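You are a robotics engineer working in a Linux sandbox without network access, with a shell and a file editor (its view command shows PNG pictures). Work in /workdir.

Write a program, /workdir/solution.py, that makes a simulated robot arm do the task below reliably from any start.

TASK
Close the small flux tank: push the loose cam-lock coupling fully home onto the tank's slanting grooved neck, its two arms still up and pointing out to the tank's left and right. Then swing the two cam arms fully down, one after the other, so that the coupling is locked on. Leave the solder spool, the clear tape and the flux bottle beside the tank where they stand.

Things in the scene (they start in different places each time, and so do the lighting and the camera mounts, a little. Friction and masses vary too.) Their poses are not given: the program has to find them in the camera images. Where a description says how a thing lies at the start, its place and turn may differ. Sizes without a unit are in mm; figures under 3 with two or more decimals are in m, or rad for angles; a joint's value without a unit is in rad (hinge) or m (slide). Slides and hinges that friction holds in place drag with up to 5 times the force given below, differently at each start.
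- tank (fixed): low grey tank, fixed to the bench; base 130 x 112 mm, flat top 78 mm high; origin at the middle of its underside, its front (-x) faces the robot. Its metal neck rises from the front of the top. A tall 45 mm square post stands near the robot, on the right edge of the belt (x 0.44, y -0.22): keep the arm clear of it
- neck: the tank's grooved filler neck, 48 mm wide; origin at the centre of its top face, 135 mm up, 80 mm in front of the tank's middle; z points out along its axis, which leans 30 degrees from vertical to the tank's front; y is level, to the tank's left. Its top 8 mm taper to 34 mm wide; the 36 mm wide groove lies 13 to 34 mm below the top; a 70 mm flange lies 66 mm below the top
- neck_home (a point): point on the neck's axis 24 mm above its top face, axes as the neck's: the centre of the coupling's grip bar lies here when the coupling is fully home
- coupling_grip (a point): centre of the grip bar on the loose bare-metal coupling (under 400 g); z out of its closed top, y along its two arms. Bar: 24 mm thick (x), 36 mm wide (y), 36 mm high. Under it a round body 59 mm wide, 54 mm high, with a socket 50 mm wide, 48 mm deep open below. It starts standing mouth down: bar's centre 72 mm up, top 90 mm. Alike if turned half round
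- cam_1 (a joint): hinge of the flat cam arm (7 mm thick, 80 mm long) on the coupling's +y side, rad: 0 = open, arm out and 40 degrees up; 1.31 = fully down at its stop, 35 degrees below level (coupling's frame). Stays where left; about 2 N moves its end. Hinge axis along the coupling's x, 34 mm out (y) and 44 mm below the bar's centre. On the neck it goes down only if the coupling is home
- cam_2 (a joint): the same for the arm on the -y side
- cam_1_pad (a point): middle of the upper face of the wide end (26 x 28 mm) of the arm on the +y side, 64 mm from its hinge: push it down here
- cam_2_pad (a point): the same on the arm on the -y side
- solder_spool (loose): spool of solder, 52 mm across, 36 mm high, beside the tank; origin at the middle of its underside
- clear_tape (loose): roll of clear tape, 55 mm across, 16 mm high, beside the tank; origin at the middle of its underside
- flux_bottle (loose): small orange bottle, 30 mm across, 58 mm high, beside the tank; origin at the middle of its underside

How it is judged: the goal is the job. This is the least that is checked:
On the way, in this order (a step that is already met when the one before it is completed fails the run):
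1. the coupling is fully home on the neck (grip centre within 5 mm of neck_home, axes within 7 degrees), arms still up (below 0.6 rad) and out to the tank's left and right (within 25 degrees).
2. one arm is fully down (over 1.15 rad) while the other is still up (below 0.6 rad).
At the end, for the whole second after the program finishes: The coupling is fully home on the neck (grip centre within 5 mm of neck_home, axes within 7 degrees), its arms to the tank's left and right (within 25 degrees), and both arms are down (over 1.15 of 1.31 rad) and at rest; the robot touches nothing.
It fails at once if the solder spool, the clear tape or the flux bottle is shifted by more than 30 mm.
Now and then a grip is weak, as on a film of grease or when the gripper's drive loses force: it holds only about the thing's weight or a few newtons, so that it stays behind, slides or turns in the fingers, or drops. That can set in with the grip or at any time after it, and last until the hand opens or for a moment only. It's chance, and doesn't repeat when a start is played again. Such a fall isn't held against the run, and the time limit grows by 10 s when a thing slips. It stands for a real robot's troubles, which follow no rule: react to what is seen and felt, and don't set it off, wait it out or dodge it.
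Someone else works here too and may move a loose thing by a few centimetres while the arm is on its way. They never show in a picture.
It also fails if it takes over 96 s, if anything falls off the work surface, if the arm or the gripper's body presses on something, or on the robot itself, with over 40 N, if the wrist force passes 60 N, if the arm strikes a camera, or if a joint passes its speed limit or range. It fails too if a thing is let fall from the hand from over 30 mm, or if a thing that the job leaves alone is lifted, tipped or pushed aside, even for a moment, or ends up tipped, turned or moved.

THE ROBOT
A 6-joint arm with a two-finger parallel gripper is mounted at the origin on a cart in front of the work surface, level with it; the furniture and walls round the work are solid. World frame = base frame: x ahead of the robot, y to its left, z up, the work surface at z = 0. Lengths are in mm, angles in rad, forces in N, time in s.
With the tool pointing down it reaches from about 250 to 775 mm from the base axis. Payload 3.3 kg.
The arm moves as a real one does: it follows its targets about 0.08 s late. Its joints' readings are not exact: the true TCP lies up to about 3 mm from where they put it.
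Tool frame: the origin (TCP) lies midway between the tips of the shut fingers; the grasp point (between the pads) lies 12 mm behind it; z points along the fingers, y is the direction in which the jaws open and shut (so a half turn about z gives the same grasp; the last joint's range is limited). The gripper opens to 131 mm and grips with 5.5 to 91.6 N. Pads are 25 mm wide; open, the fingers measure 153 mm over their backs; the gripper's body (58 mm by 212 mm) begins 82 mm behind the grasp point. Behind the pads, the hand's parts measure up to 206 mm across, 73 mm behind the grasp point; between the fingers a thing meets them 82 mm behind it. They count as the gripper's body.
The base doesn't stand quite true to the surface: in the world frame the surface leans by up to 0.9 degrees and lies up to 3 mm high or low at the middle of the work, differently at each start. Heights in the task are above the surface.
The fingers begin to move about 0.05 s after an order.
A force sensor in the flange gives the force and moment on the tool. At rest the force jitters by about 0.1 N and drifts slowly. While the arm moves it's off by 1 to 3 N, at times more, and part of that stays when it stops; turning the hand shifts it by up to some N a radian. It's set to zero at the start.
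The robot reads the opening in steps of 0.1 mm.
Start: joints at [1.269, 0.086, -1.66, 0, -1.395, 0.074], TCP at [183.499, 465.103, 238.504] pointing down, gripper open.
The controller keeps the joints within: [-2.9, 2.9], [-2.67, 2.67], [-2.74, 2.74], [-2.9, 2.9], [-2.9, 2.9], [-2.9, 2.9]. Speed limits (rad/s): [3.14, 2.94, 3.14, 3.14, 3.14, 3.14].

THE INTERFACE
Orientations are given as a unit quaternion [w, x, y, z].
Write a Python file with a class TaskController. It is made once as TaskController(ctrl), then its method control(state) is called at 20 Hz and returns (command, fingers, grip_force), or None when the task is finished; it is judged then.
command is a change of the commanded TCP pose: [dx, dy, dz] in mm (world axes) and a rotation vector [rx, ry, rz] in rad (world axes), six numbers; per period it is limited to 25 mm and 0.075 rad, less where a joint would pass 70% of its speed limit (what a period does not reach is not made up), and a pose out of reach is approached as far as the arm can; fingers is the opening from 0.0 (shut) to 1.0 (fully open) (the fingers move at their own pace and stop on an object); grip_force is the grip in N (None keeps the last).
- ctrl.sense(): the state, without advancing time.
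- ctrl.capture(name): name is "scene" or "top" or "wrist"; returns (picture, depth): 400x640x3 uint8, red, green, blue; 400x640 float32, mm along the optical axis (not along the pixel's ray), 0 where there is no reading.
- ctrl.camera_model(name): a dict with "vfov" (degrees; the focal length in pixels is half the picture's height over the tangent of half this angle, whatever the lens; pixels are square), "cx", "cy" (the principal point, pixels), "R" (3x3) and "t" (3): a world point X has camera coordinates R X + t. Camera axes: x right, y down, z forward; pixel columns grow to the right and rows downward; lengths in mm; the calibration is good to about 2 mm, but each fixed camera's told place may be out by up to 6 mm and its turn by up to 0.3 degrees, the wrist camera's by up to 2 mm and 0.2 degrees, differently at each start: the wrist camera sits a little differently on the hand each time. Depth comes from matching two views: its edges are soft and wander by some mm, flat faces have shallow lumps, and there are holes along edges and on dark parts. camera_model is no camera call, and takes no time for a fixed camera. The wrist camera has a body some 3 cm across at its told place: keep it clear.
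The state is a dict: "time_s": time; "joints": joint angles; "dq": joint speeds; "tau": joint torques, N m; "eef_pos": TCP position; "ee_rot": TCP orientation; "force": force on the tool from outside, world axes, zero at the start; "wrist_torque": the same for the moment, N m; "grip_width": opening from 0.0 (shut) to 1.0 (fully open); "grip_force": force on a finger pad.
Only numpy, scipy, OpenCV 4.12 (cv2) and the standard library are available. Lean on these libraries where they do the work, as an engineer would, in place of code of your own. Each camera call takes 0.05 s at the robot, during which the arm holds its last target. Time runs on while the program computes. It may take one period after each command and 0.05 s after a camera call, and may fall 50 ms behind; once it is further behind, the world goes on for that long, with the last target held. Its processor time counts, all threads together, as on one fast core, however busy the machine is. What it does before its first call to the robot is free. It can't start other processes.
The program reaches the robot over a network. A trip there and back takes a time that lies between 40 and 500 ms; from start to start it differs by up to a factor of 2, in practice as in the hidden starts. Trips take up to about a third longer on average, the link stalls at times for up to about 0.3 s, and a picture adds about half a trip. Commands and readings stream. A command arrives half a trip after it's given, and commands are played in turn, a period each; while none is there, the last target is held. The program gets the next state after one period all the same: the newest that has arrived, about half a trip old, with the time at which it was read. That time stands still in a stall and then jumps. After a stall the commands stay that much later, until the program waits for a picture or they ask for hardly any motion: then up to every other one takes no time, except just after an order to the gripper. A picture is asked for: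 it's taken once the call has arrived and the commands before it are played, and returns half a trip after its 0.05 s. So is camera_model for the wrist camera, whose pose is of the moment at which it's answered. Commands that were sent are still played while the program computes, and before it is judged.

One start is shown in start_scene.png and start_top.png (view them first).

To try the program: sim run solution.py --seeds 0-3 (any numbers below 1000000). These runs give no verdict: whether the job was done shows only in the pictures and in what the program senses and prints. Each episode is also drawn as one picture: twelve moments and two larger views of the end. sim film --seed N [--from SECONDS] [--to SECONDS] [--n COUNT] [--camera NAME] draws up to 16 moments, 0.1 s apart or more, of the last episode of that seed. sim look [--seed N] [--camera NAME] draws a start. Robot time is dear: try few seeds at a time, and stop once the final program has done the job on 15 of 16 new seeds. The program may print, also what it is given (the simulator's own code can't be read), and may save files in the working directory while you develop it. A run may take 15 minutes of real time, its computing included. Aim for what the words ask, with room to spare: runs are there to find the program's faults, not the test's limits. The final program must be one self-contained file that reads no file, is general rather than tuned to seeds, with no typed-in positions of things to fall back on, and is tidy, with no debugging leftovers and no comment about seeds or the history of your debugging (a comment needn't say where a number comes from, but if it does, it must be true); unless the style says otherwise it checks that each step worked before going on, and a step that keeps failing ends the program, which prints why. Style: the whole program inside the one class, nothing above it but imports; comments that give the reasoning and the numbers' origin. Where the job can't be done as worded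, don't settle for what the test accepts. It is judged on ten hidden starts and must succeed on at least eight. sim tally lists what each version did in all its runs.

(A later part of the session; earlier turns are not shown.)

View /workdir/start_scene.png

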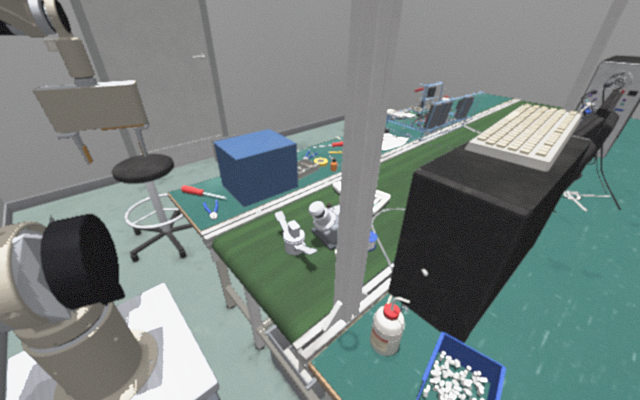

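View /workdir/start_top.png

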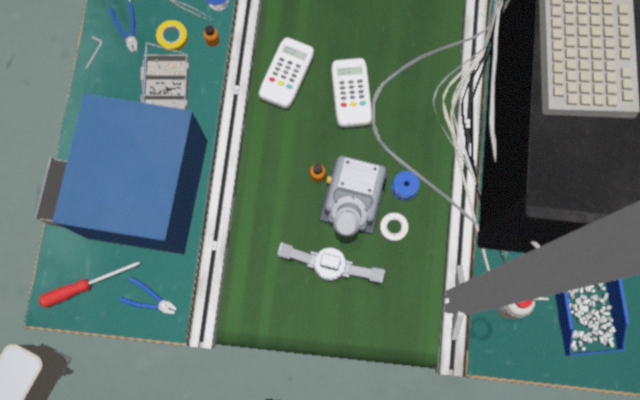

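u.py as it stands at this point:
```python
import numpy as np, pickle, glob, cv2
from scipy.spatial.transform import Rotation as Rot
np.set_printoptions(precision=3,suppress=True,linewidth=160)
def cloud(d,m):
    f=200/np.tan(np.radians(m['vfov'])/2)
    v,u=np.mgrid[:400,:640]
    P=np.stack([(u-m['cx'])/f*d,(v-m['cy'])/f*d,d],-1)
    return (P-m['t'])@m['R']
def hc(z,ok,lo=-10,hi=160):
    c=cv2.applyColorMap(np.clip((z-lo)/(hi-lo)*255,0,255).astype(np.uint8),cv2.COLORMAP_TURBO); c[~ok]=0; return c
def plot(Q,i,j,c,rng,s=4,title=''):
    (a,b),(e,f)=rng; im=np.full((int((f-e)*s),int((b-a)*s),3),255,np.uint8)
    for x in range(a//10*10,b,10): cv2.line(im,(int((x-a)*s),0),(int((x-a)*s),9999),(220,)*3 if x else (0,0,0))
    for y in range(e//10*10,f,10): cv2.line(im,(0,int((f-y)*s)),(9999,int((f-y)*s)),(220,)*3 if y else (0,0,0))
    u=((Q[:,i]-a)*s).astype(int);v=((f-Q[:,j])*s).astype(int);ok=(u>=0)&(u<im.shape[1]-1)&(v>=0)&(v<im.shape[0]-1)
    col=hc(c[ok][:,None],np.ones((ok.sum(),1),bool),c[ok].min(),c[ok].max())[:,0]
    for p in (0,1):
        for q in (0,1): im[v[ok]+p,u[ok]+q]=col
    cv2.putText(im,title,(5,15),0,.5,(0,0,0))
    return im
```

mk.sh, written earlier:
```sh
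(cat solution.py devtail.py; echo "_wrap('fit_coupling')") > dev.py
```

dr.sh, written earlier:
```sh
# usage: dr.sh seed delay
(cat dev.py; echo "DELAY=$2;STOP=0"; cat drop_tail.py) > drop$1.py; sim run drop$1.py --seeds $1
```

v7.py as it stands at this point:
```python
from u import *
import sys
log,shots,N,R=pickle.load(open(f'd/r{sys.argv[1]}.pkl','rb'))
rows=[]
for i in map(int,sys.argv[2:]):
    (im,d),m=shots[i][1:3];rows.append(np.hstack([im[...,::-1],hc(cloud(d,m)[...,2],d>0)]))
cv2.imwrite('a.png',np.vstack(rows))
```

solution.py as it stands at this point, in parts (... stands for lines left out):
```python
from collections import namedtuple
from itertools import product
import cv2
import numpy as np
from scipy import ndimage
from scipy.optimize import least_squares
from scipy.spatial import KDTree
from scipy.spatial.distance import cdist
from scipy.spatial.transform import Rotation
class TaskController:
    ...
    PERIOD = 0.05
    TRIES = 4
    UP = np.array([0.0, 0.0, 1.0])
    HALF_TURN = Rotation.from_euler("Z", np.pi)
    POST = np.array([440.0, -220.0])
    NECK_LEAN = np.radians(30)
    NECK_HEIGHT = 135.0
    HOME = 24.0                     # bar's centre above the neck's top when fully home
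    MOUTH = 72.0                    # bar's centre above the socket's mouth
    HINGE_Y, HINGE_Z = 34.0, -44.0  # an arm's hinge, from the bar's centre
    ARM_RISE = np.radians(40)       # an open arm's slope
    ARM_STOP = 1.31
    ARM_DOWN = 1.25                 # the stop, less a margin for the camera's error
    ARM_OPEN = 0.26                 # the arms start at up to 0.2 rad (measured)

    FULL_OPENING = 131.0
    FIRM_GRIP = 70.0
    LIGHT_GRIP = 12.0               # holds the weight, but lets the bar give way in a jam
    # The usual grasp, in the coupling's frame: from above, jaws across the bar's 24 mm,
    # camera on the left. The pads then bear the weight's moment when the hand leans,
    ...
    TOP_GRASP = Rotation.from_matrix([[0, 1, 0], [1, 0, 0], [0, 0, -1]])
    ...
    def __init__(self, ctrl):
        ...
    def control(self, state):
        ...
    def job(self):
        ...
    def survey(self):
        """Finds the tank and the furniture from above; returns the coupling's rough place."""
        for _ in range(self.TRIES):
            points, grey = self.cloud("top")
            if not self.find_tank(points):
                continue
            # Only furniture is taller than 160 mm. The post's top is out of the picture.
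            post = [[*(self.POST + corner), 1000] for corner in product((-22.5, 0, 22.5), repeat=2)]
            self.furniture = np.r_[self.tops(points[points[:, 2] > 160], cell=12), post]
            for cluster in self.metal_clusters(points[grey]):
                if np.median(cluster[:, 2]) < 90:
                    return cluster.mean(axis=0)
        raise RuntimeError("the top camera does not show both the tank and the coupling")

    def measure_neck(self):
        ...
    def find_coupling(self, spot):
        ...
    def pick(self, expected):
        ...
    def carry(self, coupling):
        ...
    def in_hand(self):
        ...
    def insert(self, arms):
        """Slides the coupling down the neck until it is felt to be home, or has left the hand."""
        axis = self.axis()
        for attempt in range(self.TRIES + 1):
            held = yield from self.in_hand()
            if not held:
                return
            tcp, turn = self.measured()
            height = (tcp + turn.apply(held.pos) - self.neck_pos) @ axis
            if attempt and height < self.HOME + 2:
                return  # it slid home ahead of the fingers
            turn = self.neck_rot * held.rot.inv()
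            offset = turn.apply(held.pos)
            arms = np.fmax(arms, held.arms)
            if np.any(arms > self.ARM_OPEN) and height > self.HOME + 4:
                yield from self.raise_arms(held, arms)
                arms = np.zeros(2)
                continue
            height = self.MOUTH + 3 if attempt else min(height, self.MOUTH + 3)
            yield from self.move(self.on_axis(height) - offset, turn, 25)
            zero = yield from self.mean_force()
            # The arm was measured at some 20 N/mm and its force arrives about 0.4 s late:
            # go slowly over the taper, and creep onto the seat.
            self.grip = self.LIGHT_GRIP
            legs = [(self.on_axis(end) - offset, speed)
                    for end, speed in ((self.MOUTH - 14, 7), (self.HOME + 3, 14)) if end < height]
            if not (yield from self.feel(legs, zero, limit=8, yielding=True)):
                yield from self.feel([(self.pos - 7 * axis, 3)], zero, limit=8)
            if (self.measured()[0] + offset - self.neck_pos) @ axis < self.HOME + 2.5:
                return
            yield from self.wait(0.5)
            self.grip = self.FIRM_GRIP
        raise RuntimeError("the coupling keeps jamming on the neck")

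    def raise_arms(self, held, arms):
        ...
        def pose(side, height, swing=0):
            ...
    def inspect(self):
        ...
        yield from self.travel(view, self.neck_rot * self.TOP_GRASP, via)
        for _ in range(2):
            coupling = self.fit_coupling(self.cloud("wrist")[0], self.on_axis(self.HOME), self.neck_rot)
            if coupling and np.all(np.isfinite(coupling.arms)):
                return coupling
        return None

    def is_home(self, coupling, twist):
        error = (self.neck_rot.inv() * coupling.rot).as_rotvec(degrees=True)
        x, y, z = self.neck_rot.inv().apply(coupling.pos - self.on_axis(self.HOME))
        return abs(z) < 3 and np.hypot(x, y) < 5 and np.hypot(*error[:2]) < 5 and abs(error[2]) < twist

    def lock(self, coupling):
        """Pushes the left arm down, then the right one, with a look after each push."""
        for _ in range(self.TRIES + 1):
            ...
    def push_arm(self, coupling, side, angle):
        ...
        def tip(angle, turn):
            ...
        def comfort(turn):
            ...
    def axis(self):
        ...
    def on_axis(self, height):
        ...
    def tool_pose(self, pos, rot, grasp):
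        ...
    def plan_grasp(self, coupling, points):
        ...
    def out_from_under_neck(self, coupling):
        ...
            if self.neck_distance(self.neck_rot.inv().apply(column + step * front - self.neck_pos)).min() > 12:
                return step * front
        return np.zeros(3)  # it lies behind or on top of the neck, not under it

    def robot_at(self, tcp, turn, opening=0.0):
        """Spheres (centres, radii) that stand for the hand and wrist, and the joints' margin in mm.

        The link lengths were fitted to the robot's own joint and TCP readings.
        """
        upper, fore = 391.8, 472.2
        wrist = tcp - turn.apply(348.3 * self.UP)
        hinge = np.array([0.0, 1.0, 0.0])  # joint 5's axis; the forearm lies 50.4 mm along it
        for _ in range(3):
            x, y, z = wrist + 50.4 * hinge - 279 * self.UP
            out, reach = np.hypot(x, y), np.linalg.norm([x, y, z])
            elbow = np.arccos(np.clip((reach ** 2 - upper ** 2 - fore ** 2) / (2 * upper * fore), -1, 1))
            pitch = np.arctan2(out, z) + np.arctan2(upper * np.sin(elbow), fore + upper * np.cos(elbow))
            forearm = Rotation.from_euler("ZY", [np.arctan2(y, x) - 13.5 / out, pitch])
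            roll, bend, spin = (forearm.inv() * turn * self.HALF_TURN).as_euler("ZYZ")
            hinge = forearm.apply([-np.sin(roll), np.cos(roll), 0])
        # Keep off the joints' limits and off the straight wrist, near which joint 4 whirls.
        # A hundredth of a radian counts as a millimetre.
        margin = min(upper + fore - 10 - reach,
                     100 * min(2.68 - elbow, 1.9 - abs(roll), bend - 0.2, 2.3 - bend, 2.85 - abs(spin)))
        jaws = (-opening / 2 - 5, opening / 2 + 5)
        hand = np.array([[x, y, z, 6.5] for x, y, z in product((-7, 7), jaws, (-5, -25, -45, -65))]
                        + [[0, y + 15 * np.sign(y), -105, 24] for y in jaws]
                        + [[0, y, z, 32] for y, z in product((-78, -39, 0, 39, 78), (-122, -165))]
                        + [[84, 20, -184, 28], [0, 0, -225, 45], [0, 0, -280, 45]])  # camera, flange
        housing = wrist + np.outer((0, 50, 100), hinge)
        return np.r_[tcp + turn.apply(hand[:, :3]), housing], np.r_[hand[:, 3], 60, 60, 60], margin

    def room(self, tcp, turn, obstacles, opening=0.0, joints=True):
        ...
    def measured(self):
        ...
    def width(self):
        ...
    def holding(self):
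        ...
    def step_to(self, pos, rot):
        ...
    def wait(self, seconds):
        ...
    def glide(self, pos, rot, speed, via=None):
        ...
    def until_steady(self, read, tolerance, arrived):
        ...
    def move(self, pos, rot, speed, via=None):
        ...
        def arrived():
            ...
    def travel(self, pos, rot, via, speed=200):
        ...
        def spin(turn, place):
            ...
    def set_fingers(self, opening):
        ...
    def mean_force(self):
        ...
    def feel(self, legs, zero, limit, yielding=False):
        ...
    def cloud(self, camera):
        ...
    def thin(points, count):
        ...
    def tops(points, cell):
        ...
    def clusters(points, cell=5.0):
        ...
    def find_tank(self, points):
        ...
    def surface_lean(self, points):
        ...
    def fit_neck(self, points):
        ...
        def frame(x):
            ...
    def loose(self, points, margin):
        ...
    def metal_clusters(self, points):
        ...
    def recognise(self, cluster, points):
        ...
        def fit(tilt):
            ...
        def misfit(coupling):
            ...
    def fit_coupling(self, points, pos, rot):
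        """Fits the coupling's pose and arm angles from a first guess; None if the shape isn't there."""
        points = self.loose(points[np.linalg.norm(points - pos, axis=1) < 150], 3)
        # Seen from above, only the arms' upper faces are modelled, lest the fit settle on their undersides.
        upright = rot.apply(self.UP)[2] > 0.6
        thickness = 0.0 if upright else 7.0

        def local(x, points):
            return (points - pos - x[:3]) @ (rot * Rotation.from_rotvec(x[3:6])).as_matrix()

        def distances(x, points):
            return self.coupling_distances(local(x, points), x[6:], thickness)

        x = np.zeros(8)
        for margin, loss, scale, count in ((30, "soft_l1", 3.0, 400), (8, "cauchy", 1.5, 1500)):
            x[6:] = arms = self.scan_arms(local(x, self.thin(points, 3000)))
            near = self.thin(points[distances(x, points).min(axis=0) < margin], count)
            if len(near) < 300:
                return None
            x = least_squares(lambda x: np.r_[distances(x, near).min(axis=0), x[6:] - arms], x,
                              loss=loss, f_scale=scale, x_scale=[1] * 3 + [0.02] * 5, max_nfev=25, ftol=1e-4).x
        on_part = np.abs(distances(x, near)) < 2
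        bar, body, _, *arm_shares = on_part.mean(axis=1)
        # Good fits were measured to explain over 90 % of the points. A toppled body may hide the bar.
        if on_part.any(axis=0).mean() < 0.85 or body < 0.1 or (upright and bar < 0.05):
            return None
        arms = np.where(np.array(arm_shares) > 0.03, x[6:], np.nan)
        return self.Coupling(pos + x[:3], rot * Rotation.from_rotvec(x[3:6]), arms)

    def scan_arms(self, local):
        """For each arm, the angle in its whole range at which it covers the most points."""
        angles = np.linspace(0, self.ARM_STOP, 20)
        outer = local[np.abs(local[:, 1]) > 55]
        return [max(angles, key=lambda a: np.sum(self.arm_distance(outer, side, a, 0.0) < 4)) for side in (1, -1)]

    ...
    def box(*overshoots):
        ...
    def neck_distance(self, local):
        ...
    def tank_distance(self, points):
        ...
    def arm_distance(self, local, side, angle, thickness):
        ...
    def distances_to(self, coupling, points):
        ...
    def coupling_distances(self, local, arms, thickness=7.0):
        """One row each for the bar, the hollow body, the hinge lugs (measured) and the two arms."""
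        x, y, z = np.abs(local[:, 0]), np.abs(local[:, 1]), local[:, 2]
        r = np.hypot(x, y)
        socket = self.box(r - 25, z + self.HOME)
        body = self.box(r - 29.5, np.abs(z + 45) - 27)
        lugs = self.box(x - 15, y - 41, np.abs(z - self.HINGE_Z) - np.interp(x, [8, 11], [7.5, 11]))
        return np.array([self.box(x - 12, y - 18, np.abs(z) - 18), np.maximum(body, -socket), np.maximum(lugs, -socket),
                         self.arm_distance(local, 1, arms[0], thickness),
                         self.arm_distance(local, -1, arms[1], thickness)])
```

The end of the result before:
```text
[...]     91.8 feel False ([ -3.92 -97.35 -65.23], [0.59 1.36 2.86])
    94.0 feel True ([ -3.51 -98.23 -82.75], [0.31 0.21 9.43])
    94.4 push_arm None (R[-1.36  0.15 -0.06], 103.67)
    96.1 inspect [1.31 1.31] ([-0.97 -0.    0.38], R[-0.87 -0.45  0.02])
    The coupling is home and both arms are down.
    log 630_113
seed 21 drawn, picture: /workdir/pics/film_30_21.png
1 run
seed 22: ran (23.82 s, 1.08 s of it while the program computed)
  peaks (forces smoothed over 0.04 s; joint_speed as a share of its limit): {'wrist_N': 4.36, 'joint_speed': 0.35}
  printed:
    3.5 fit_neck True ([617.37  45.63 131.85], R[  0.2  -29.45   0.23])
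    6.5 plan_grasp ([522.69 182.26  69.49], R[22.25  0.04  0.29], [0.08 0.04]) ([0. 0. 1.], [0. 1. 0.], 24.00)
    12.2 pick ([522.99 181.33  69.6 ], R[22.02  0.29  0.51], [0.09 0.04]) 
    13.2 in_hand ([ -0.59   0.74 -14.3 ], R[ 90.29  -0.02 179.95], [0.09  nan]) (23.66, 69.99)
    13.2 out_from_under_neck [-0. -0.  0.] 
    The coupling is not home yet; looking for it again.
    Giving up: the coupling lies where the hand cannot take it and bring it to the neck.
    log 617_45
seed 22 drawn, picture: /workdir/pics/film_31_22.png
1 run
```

```bash
cd /workdir; python3 - <<'E'
s=open('solution.py').read()
s=s.replace('''        upright = rot.apply(self.UP)[2] > 0.6
        thickness = 0.0 if upright else 7.0
''','''        thickness = 0.0 if rot.apply(self.UP)[2] > 0.6 else 7.0
''')
a=s.index("        # Good fits were measured"); b=s.index("    def scan_arms")
s=s[:a]+'''        found = self.Coupling(pos + x[:3], rot * Rotation.from_rotvec(x[3:6]),
                              np.where(np.array(arm_shares) > 0.03, x[6:], np.nan))
        # Good fits were measured to explain over 90 % of the points. Only a bar that points down can be hidden.
        bar_accounted_for = bar > 0.05 or found.rot.apply(self.UP)[2] < -0.2
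        return found if on_part.any(axis=0).mean() > 0.85 and body > 0.1 and bar_accounted_for else None

'''+s[b:]
s=s.replace("arms = np.fmax(arms, held.arms)","arms = np.where(np.isnan(held.arms), arms, held.arms)")
s=s.replace("@ axis < self.HOME + 2.5:","@ axis < self.HOME + 5:").replace("height < self.HOME + 2:","height < self.HOME + 5:").replace("height > self.HOME + 4:","height > self.HOME + 5:")
open('solution.py','w').write(s)
E
sh mk.sh
cat > off5.py <<'E'
from u import *
import solution,time,sys
from dev import _fmt
class C:
    def capture(s,n): return s.o[1]
    def camera_model(s,n): return s.o[2]
c=C()
log,shots,N,R=pickle.load(open(f'd/r{sys.argv[1]}.pkl','rb'));t=solution.TaskController(c)
def L(i): c.o=shots[i];t.state=c.o[3];return t.cloud('')
L(0);t.survey();t.fit_neck(L(1)[0])
p,g=L(int(sys.argv[2]));cl=t.metal_clusters(p[g]);r=t.recognise(cl[0],p);print(_fmt(r),r.rot.apply([0,0,1]))
rm=t.room;n=[0]
def RM(tcp,turn,ob,op):
    print('%6.1f/%6.1f'%(rm(tcp,turn,ob,op,False),t.robot_at(tcp,turn,op)[2]),end=' ');n[0]+=1
    if n[0]%3==0: print(R.inv().apply(turn.apply([[0,0,-1],[1,0,0]])).ravel())
    return rm(tcp,turn,ob,op)
t.room=RM
try:t.plan_grasp(r,p)
except RuntimeError as e: print(e)
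E
python3 off5.py 617_45 -1; python3 v7.py 617_45 -1
```

View /workdir/a.png

View /workdir/pics/film_30_21.png

```text
([598.48  71.27  15.75], R[ 176.54   62.85 -173.22], [0.39  nan]) [ 0.87 -0.17 -0.45]
-189.8/-127.3  126.5/  35.3  178.3/  53.7 [ 0. -0.  1. -0.  1.  0.]
-189.8/-127.3  126.5/  35.3  178.3/  53.7 [ 0. -0.  1. -0.  1.  0.]
-189.8/-127.3  126.5/  35.3  125.7/  53.7 [ 0. -0.  1.  0. -1. -0.]
-189.8/-127.3  126.5/  35.3  125.7/  53.7 [ 0. -0.  1.  0. -1. -0.]
-192.5/-133.2  143.2/  36.5  130.4/  55.1 [-0.  0.  1.  1.  0. -0.]
-192.5/-133.2  143.2/  36.5  130.4/  55.1 [-0.  0.  1.  1.  0. -0.]
-192.5/-133.2  143.2/  -0.4  130.4/  -2.0 [-0.  0.  1. -1.  0.  0.]
-192.5/-133.2  143.2/  -0.4  130.4/  -2.0 [-0.  0.  1. -1.  0.  0.]
-125.2/-129.6  133.1/  -4.7  127.6/  19.8 [-0.26 -0.    0.97  0.97  0.    0.26]
-266.1/-122.3  133.1/  -4.7  127.6/  19.8 [-0.26 -0.    0.97  0.97  0.    0.26]
-108.6/-129.6  133.1/  -4.7  127.6/  19.8 [-0.26  0.    0.97 -0.97  0.   -0.26]
-266.1/-122.3  133.1/  -4.7  127.6/  19.8 [-0.26  0.    0.97 -0.97  0.   -0.26]
-266.1/-122.3  144.6/  72.7  141.6/  87.9 [ 0.26  0.    0.97  0.97  0.   -0.26]
-108.6/-129.6  144.6/  72.7  141.6/  87.9 [ 0.26  0.    0.97  0.97  0.   -0.26]
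-266.1/-122.3  144.6/ -12.1  141.6/ -11.4 [ 0.26 -0.    0.97 -0.97  0.    0.26]
-125.2/-129.6  144.6/ -12.1  141.6/ -11.4 [ 0.26 -0.    0.97 -0.97  0.    0.26]
-324.4/ -96.8  146.3/ 102.9  160.8/  90.6 [ 0.5  -0.    0.87  0.87  0.   -0.5 ]
 -34.3/-110.9  146.3/ 102.9  160.8/  90.6 [ 0.5  -0.    0.87  0.87  0.   -0.5 ]
-324.4/ -96.8  146.3/ -16.5  160.8/ -15.5 [ 0.5   0.    0.87 -0.87  0.    0.5 ]
 -81.0/-110.9  146.3/ -16.5  160.8/ -15.5 [ 0.5   0.    0.87 -0.87  0.    0.5 ]
-352.7/-104.5  145.1/  80.4  172.0/  70.0 [ 0.64  0.    0.77  0.77  0.   -0.64]
 -31.1/ -90.3  145.1/  80.4  172.0/  70.0 [ 0.64  0.    0.77  0.77  0.   -0.64]
-352.7/-104.5  145.1/ -18.0  172.0/ -16.9 [ 0.64 -0.    0.77 -0.77  0.    0.64]
 -48.5/ -90.3  145.1/ -18.0  172.0/ -16.9 [ 0.64 -0.    0.77 -0.77  0.    0.64]
-371.6/-110.4  144.1/  57.7  184.0/  49.4 [ 0.77  0.    0.64  0.64  0.   -0.77]
 -30.5/ -63.6  144.1/  57.7  184.0/  49.4 [ 0.77  0.    0.64  0.64  0.   -0.77]
-371.6/-110.4  144.1/ -18.6  184.0/ -17.6 [ 0.77 -0.    0.64 -0.64  0.    0.77]
 -30.5/ -63.6  144.1/ -18.6  184.0/ -17.6 [ 0.77 -0.    0.64 -0.64  0.    0.77]
-380.5/-114.2  143.2/  34.2  189.0/  28.7 [ 0.87  0.    0.5   0.5   0.   -0.87]
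 -27.5/ -31.0  143.2/  34.2  189.0/  28.7 [ 0.87  0.    0.5   0.5   0.   -0.87]
-380.5/-114.2  143.2/ -18.5  189.0/ -17.6 [ 0.87 -0.    0.5  -0.5   0.    0.87]
 -27.5/ -31.0  143.2/ -18.5  189.0/ -17.6 [ 0.87 -0.    0.5  -0.5   0.    0.87]
-379.0/-118.1  142.5/   8.3  189.2/   7.5 [ 0.94 -0.    0.34  0.34  0.   -0.94]
 -22.8/   3.1  142.5/   8.3  189.2/   7.5 [ 0.94 -0.    0.34  0.34  0.   -0.94]
-379.0/-118.1  142.5/ -17.4  189.2/ -16.7 [ 0.94  0.    0.34 -0.34  0.    0.94]
 -22.8/   5.5  142.5/ -17.4  189.2/ -16.7 [ 0.94  0.    0.34 -0.34  0.    0.94]
-367.3/-123.9  142.0/ -25.8  188.9/ -15.4 [ 0.98 -0.    0.17  0.17  0.   -0.98]
 -17.4/   0.2  142.0/ -25.8  188.9/ -15.4 [ 0.98 -0.    0.17  0.17  0.   -0.98]
-367.3/-123.9  142.0/ -25.8  188.9/ -15.4 [ 0.98  0.    0.17 -0.17  0.    0.98]
 -17.4/  41.1  142.0/ -25.8  188.9/ -15.4 [ 0.98  0.    0.17 -0.17  0.    0.98]
-346.4/-116.3  141.7/ -49.3  180.4/ -46.6 [ 1. -0.  0. -0.  0. -1.]
 -21.6/   0.3  141.7/ -49.3  180.4/ -46.6 [ 1. -0.  0. -0.  0. -1.]
-346.4/-116.3  141.7/ -49.3  180.4/ -46.6 [ 1. -0. -0.  0.  0.  1.]
 -21.6/  65.7  141.7/ -49.3  180.4/ -46.6 [ 1. -0. -0.  0.  0.  1.]
the coupling lies where the hand cannot take it and bring it to the neck
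```

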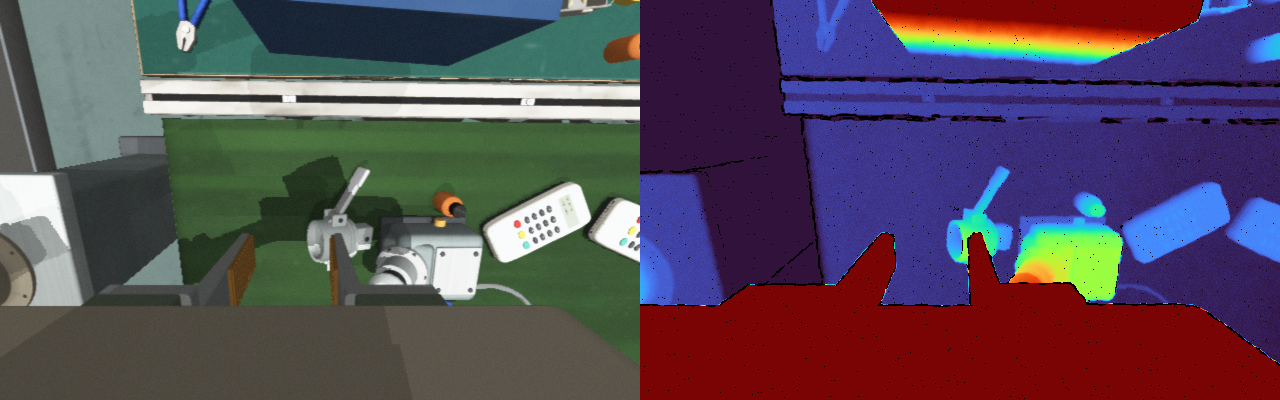

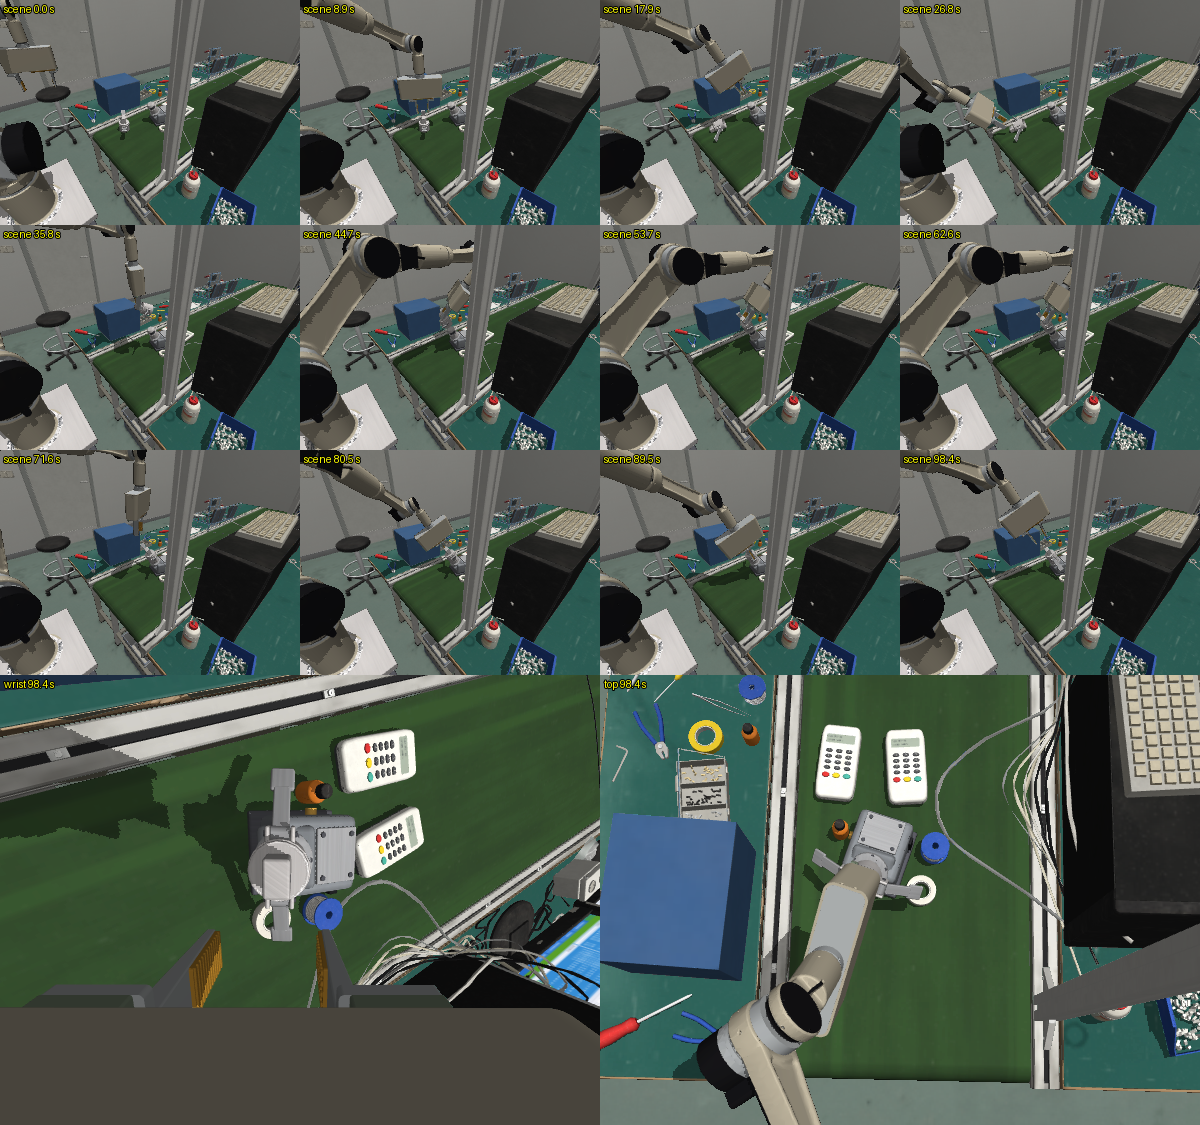

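```bash
cd /workdir; (cat dev.py; cat <<'E'
_T = TaskController
class TaskController(_T):
    n = 0
    def tamper(s, r):
        if s.grip == s.LIGHT_GRIP and s.n < 24:
            s.n += 1
            if s.n > 8: return r[0], 27 / 131, r[2]
        return r
E
) > t1.py
(cat dev.py; cat <<'E'
_T = TaskController
class TaskController(_T):
    def insert(s, arms):
        d = s.neck_rot.apply([3.5, -3.5, 0]); s.neck_pos = s.neck_pos + d
        yield from super().insert(arms)
        s.neck_pos = s.neck_pos - d
E
) > t2.py
sim run t1.py --seeds 9; sim run t2.py --seeds 7; sh dr.sh 20 0.75
cat > off6.py <<'E'
from u import *
import solution,time
from dev import _fmt
class C:
    def capture(s,n): return s.o[1]
    def camera_model(s,n): return s.o[2]
c=C()
log,shots,N,R=pickle.load(open('d/r611_-16.pkl','rb'));t=solution.TaskController(c)
c.o=shots[0];t.state=c.o[3];t.survey()
for x,y,yaw in [(611,-17,-2),(620,-45,10),(560,-45,10),(500,-45,10),(500,-30,0),(560,-57,20),(500,-57,20),(500,160,-22)]:
  for side in (1,-1):
    t.neck_pos=np.array([x,y,135.]);t.neck_rot=Rot.from_euler('ZY',[yaw,-30],degrees=True);cp=t.Coupling(t.on_axis(24),t.neck_rot,np.array([0,0.]))
    def mv(p,turn,*a,**k):
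        low=cp.pos+cp.rot.apply([0,98*side,-88]);ce,ra,m=t.robot_at(low,turn)
        print(x,y,yaw,side,_fmt(t.neck_rot.inv()*turn*t.TOP_GRASP),'room %.0f %.0f coupling %.0f joints %.0f'%(t.room(p,turn,t.furniture,0,False),t.room(low,turn,t.furniture,0,False),(t.distances_to(cp,ce)[:2]-ra).min(),m),'%.2f s'%(time.time()-t0));yield 0
    t.move=mv;t0=time.time();next(t.push_arm(cp,side,0))
E
python3 off6.py
```

```text
seed 9: ran (56.53 s, 1.12 s of it while the program computed)
  peaks (forces smoothed over 0.04 s; joint_speed as a share of its limit): {'wrist_N': 25.28, 'joint_speed': 0.43}; upsets: ['coupling was moved 22 mm at 8.6 s']
  printed:
    3.8 fit_neck True ([534.04  -0.06 135.36], R[  4.14 -29.33   0.36])
    6.9 plan_grasp ([501.49 174.02  72.61], R[32.78  0.61  0.77], [0.07 0.14]) ([0. 0. 1.], [0. 1. 0.], 24.00)
    10.1 pick None 
    The coupling is not home yet; looking for it again.
    13.0 plan_grasp ([482.29 163.96  72.79], R[32.78  0.23  0.51], [0.05 0.15]) ([0. 0. 1.], [0. 1. 0.], 24.00)
    19.1 pick ([482.51 163.78  72.56], R[31.84  0.82  0.59], [0.06 0.15]) 
    20.1 in_hand ([ -0.86   0.95 -13.72], R[  90.67    0.14 -179.85], [0.06  nan]) (23.66, 69.99)
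    20.1 out_from_under_neck [-0. -0.  0.] 
    24.4 in_hand ([ -0.95   0.76 -13.46], R[  89.75    0.16 -179.9 ], [0.06  nan]) (23.66, 69.99)
    28.3 feel True ([-0.32  0.96 28.81], [-0.09  0.62  0.97])
    28.8 in_hand None (0.50, 0.00)
    31.4 inspect [0.09 0.17] ([-0.86  1.19 -0.01], R[-0.26 -0.18 -0.2 ])
    37.5 feel False ([ -0.3   98.09 -62.29], [ 0.35 -3.05  7.08])
    41.2 feel False ([ -0.13 100.32 -89.12], [-0.14 -1.39 11.03])
    41.7 push_arm None (R[-0.26 -0.18 -0.2 ], 97.75)
    44.4 inspect [1.31 0.16] ([-1.65  1.22 -0.02], R[-1.35 -0.21 -0.24])
    50.1 feel False ([ -3.87 -93.99 -63.69], [-0.27  6.23 14.15])
    52.1 feel True ([ -3.84 -96.37 -80.61], [-0.85  4.04 21.04])
    52.6 push_arm None (R[-1.35 -0.21 -6.24], 59.53)
    54.3 inspect [1.31 1.32] ([-1.04  0.45  0.23], R[-0.1  -0.08 -0.28])
    The coupling is home and both arms are down.
    log 534_0
seed 9 drawn, picture: /workdir/pics/film_32_9.png
1 run
seed 7: ran (50.89 s, 1.42 s of it while the program computed)
  peaks (forces smoothed over 0.04 s; joint_speed as a share of its limit): {'wrist_N': 18.97, 'joint_speed': 0.38}
  printed:
    3.3 fit_neck True ([499.31  56.54 133.2 ], R[-14.2  -30.06   1.08])
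    5.9 plan_grasp ([433.42 149.64  72.11], R[ 4.59 -0.37  0.77], [0.04 0.04]) ([0. 0. 1.], [0. 1. 0.], 24.00)
    11.8 pick ([434.01 148.78  72.67], R[ 5.16 -0.49  0.97], [0.05 0.04]) 
    12.9 in_hand ([ -0.32  -0.05 -13.94], R[ 90.13  -0.13 179.84], [0.05  nan]) (23.66, 70.00)
    12.9 out_from_under_neck [-0.  0.  0.] 
    16.7 in_hand ([ -0.2    0.13 -14.43], R[ 89.6   -0.02 179.66], [0.05  nan]) (23.66, 69.99)
    23.7 feel False ([-1.86  1.57 -6.74], [-3.26  1.28 -1.44])
    24.9 feel True ([ -2.22   1.76 -13.47], [-5.28  2.84 10.39])
    27.1 inspect [0.05 0.04] ([-1.32 -0.2  -0.14], R[ 0.77 -0.08  0.11])
    33.0 feel False ([ -2.83  95.52 -67.3 ], [-0.71 -1.54  8.41])
    35.2 feel True ([ -2.34  97.22 -83.13], [-1.67 -1.49 15.42])
    35.6 push_arm None (R[ 0.77 -0.08  0.11], 84.54)
    38.3 inspect [1.31 0.04] ([-1.58  0.69 -0.34], R[ 0.01 -0.14 -0.11])
    44.0 feel False ([ -0.92 -95.81 -61.31], [-1.12  1.2   3.12])
    46.2 feel True ([ -0.7  -97.46 -82.39], [-1.12  1.11  9.33])
    46.6 push_arm None (R[ 0.01 -0.14 -0.11], 105.20)
    48.8 inspect [1.31 1.32] ([-1.97  0.26 -0.24], R[ 1.   -0.35 -0.01])
    The coupling is home and both arms are down.
    log 499_56
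seed 7 drawn, picture: /workdir/pics/film_33_7.png
1 run
seed 20: ran (78.68 s, 1.16 s of it while the program computed)
  peaks (forces smoothed over 0.04 s; joint_speed as a share of its limit): {'wrist_N': 23.07, 'joint_speed': 0.42}; upsets: ['coupling was moved 26 mm at 2.2 s']
  printed:
    3.5 fit_neck True ([576.79  95.61 135.04], R[ -4.11 -30.24  -0.09])
    6.4 plan_grasp ([464.25  57.94  73.75], R[17.72 -0.36 -0.33], [0.1  0.12]) ([0. 0. 1.], [0. 1. 0.], 24.00)
    12.4 pick ([464.42  56.77  72.92], R[18.68  0.1  -0.38], [0.1  0.12]) 
    13.6 in_hand ([  0.49  -0.11 -13.27], R[ 89.88   0.09 180.  ], [0.1 nan]) (23.66, 69.98)
    13.6 out_from_under_neck [-0.  0.  0.] 
    The coupling is not home yet; looking for it again.
    21.0 plan_grasp ([469.14  39.61  73.2 ], R[19.43 -0.2  -0.66], [0.19 0.28]) ([0. 0. 1.], [0. 1. 0.], 24.00)
    27.5 pick ([469.01  38.77  72.85], R[19.35 -0.21 -0.43], [0.2  0.28]) 
    28.5 in_hand ([ -0.31  -0.01 -13.62], R[ 90.07   0.12 179.78], [0.2 nan]) (23.66, 69.99)
    28.5 out_from_under_neck [-0.  0.  0.] 
    32.8 in_hand ([ -0.65   0.42 -14.1 ], R[ 90.02  -0.1  179.97], [0.2 nan]) (23.66, 69.98)
    38.3 feel False ([ -0.04 105.02 -24.45], [-3.24  1.6   1.87])
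    40.8 raise_arms None 
    40.8 in_hand ([ -0.65   0.99 -14.33], R[ 90.31  -0.19 179.94], [0.2 nan]) (23.66, 69.98)
    47.8 feel False ([-0.8   0.72 -5.42], [-3.21 -0.21 -2.85])
    49.5 feel True ([ -0.22   0.81 -14.27], [-5.51 -0.75 10.19])
    52.2 inspect [0.2  0.04] ([-1.7   1.24  0.06], R[ 0.22 -0.26 -0.05])
    58.3 feel False ([ -0.75  97.98 -63.26], [-1.43 -4.25 10.06])
    62.1 feel False ([ -0.44 100.58 -88.42], [-2.27 -1.46 12.84])
    62.5 push_arm None (R[ 0.22 -0.26 -0.05], 57.36)
    65.1 inspect [1.31 0.05] ([-1.73  1.26 -0.36], R[-1.94 -0.28 -0.33])
    71.4 feel False ([ -3.88 -94.52 -63.46], [-1.49  2.37  6.56])
    73.8 feel True ([ -3.83 -96.36 -83.36], [-2.2   0.63 13.69])
    74.3 push_arm None (R[-1.94 -0.28 -0.33], 102.56)
    76.2 inspect [1.31 1.31] ([-0.88  0.4  -0.14], R[ 0.42  0.1  -0.04])
    The coupling is home and both arms are down.
    log 576_95
seed 20 drawn, picture: /workdir/pics/film_34_20.png
1 run
611 -17 -2 1 R[0. 0. 0.] room 162 75 coupling 50 joints 22 0.05 s
611 -17 -2 -1 R[ 0.  0. -6.] room 87 64 coupling 37 joints 19 0.05 s
620 -45 10 1 R[0. 0. 0.] room 135 75 coupling 50 joints 22 0.05 s
620 -45 10 -1 R[ -6.06  -0.18 -15.49] room 64 69 coupling 17 joints 18 0.05 s
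560 -45 10 1 R[0. 0. 0.] room 144 75 coupling 50 joints 19 0.05 s
560 -45 10 -1 R[-12.09  -0.74 -12.95] room 61 50 coupling 19 joints 18 0.06 s
500 -45 10 1 R[0. 0. 0.] room 162 75 coupling 50 joints 19 0.04 s
500 -45 10 -1 R[ -6.06  -0.18 -15.49] room 64 48 coupling 17 joints 13 0.04 s
500 -30 0 1 R[0. 0. 0.] room 162 75 coupling 50 joints 19 0.04 s
500 -30 0 -1 R[  0.   0. -12.] room 80 63 coupling 24 joints 15 0.04 s
560 -57 20 1 R[0. 0. 0.] room 100 75 coupling 50 joints 26 0.05 s
560 -57 20 -1 R[-18.09  -1.65 -16.33] room 43 39 coupling 8 joints 19 0.05 s
500 -57 20 1 R[0. 0. 0.] room 132 75 coupling 50 joints 27 0.05 s
500 -57 20 -1 R[-18.09  -1.65 -16.33] room 45 40 coupling 8 joints 17 0.06 s
500 160 -22 1 R[0. 0. 0.] room 64 15 coupling 50 joints 56 0.05 s
500 160 -22 -1 R[0. 0. 0.] room 162 75 coupling 50 joints 33 0.06 s
```

```bash
cd /workdir; python3 - <<'E'
s=open('solution.py').read()
s=s.replace("# Only furniture is taller than 160 mm. The post's top is out of the picture.","# Whatever is taller than the neck is kept clear of. The post's top is out of the picture.")
s=s.replace("        The link lengths were fitted to the robot's own joint and TCP readings.\n","        The link lengths were fitted to the robot's own joint and TCP readings; the wrist's\n        girth was estimated from pictures.\n")
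s=s.replace("    ARM_OPEN = 0.26                 # the arms start at up to 0.2 rad (measured)","    ARM_OPEN = 0.26                 # untouched arms lie within 0.2 rad (measured)")
s=s.replace('''        return np.array([self.box(x - 12, y - 18, np.abs(z) - 18), np.maximum(body, -socket), np.maximum(lugs, -socket),
''','''        bar = self.box(x - 12, y - 18, np.abs(z) - 18)
        return np.array([bar, np.maximum(body, -socket), np.maximum(lugs, -socket),
''')
s=s.replace('''    def is_home(self, coupling, twist):
''','''    def is_home(self, coupling, twist):
        """Seated and square on the neck, with the arms within `twist` degrees of left and right."""
''')
open('solution.py','w').write(s)
E
sh mk.sh; (cat dev.py; cat <<'E'
_T = TaskController
class TaskController(_T):
    first = True
    def insert(s, arms):
        R = s.neck_rot
        if s.first: s.neck_rot = R * Rotation.from_euler('Z', 0.35)
        s.first = False
        yield from super().insert(arms)
        s.neck_rot = R
E
) > t3.py; sim run t3.py --seeds 6
```

```text
seed 6: ran (76.67 s, 0.85 s of it while the program computed)
  peaks (forces smoothed over 0.04 s; joint_speed as a share of its limit): {'wrist_N': 31.21, 'joint_speed': 0.37}
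  printed:
    3.9 fit_neck True ([606.34  36.72 137.53], R[ -8.79 -29.03   0.43])
    7.4 plan_grasp ([515.53 140.63  77.09], R[-1.87  0.52  0.49], [0.13 0.02]) ([0. 0. 1.], [0. 1. 0.], 24.00)
    14.4 pick ([516.98 139.63  76.95], R[-2.34  0.69  0.39], [0.13 0.02]) 
    15.7 in_hand ([  0.07   0.8  -13.45], R[ 89.37  -0.34 179.97], [0.13  nan]) (23.78, 57.13)
    15.7 out_from_under_neck [-0.  0.  0.] 
    19.9 in_hand ([  0.27   0.42 -13.52], R[ 89.53   0.2  179.97], [0.13  nan]) (23.78, 57.13)
    27.4 feel False ([-0.79 -0.29 -3.15], [-2.49  0.68 -1.96])
    29.8 feel False ([ -0.06  -0.36 -15.51], [-2.08 -0.05  3.28])
    32.6 inspect [0.13 0.02] ([-1.56  0.31 -0.14], R[20.43 -0.63 -0.03])
    The coupling is not home yet; looking for it again.
    35.1 plan_grasp ([594.68  39.06 158.04], R[ 13.7  -27.02 -10.77], [0.12  nan]) ([0. 0. 1.], [0. 1. 0.], 24.00)
    42.2 pick ([593.47  38.8  157.28], R[ 14.1  -27.19 -10.55], [0.13 0.02]) 
    42.2 in_hand ([ -0.18   1.35 -14.09], R[  90.61   -0.05 -179.85], [0.13  nan]) (23.66, 69.96)
    45.0 feel False ([ -0.81  -0.16 -13.72], [-2.02 -0.02 -2.25])
    46.1 feel True ([ -0.06   0.74 -14.21], [-6.41  0.57 23.51])
    48.7 inspect [0.13 0.02] ([-1.12  0.81 -0.11], R[ 0.82 -0.62 -0.18])
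    55.0 feel False ([ -1.7   97.48 -64.32], [-0.26 -2.44  5.52])
    58.5 feel True ([ -1.03  99.22 -87.95], [-0.81 -0.79 11.87])
    58.9 push_arm None (R[ 0.82 -0.62 -0.18], 97.76)
    61.8 inspect [1.31 0.02] ([-1.44  0.82 -0.23], R[-0.63 -0.36 -0.19])
    68.4 feel False ([ -0.47 -94.86 -61.52], [-0.09  5.38 11.43])
    71.4 feel True ([ -0.51 -96.77 -84.43], [-1.51  2.25 19.05])
    71.8 push_arm None (R[-0.63 -0.36 -0.19], 96.71)
    74.2 inspect [1.31 1.32] ([-0.84  0.35 -0.18], R[ 1.   -0.15 -0.26])
    The coupling is home and both arms are down.
    log 606_36
seed 6 drawn, picture: /workdir/pics/film_35_6.png
1 run
```

```bash
cd /workdir; md5sum solution.py; sim run solution.py --seeds 100-107
```

```text
09921f1579c51613f8cccbafdeebfbaf  solution.py
seed 100: ran (59.1 s, 1.09 s of it while the program computed)
  peaks (forces smoothed over 0.04 s; joint_speed as a share of its limit): {'wrist_N': 22.15, 'joint_speed': 0.49}
  printed:
    The coupling is not home yet; looking for it again.
    The coupling is home and both arms are down.
seed 101: ran (51.93 s, 0.58 s of it while the program computed)
  peaks (forces smoothed over 0.04 s; joint_speed as a share of its limit): {'wrist_N': 22.98, 'joint_speed': 0.33}
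  printed:
    The coupling is home and both arms are down.
seed 102: ran (52.14 s, 0.69 s of it while the program computed)
  peaks (forces smoothed over 0.04 s; joint_speed as a share of its limit): {'wrist_N': 22.46, 'joint_speed': 0.41}; upsets: ['coupling was moved 26 mm at 2.2 s']
  printed:
    The coupling is home and both arms are down.
seed 103: ran (50.68 s, 0.59 s of it while the program computed)
  peaks (forces smoothed over 0.04 s; joint_speed as a share of its limit): {'wrist_N': 26.61, 'joint_speed': 0.37}; upsets: ['coupling was moved 18 mm at 2.5 s']
  printed:
    The coupling is home and both arms are down.
seed 104: ran (52.19 s, 1.52 s of it while the program computed)
  peaks (forces smoothed over 0.04 s; joint_speed as a share of its limit): {'wrist_N': 23.02, 'joint_speed': 0.3}
  printed:
    The coupling is home and both arms are down.
seed 105: ran (61.18 s, 0.99 s of it while the program computed)
  peaks (forces smoothed over 0.04 s; joint_speed as a share of its limit): {'wrist_N': 18.06, 'joint_speed': 0.32}; upsets: ['coupling was moved 29 mm at 10.4 s']
  printed:
    The coupling is not home yet; looking for it again.
    The coupling is home and both arms are down.
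seed 106: ran (53.81 s, 0.72 s of it while the program computed)
  peaks (forces smoothed over 0.04 s; joint_speed as a share of its limit): {'wrist_N': 20.32, 'joint_speed': 0.39}
  printed:
    The coupling is home and both arms are down.
seed 107: ran (51.37 s, 0.51 s of it while the program computed)
  peaks (forces smoothed over 0.04 s; joint_speed as a share of its limit): {'wrist_N': 21.42, 'joint_speed': 0.33}
  printed:
    The coupling is home and both arms are down.
seed 100 drawn, picture: /workdir/pics/film_43_100.png
seed 101 drawn, picture: /workdir/pics/film_43_101.png
seed 102 drawn, picture: /workdir/pics/film_43_102.png
seed 103 drawn, picture: /workdir/pics/film_43_103.png
seed 104 drawn, picture: /workdir/pics/film_43_104.png
seed 105 drawn, picture: /workdir/pics/film_43_105.png
seed 106 drawn, picture: /workdir/pics/film_43_106.png
seed 107 drawn, picture: /workdir/pics/film_43_107.png
8 run
```

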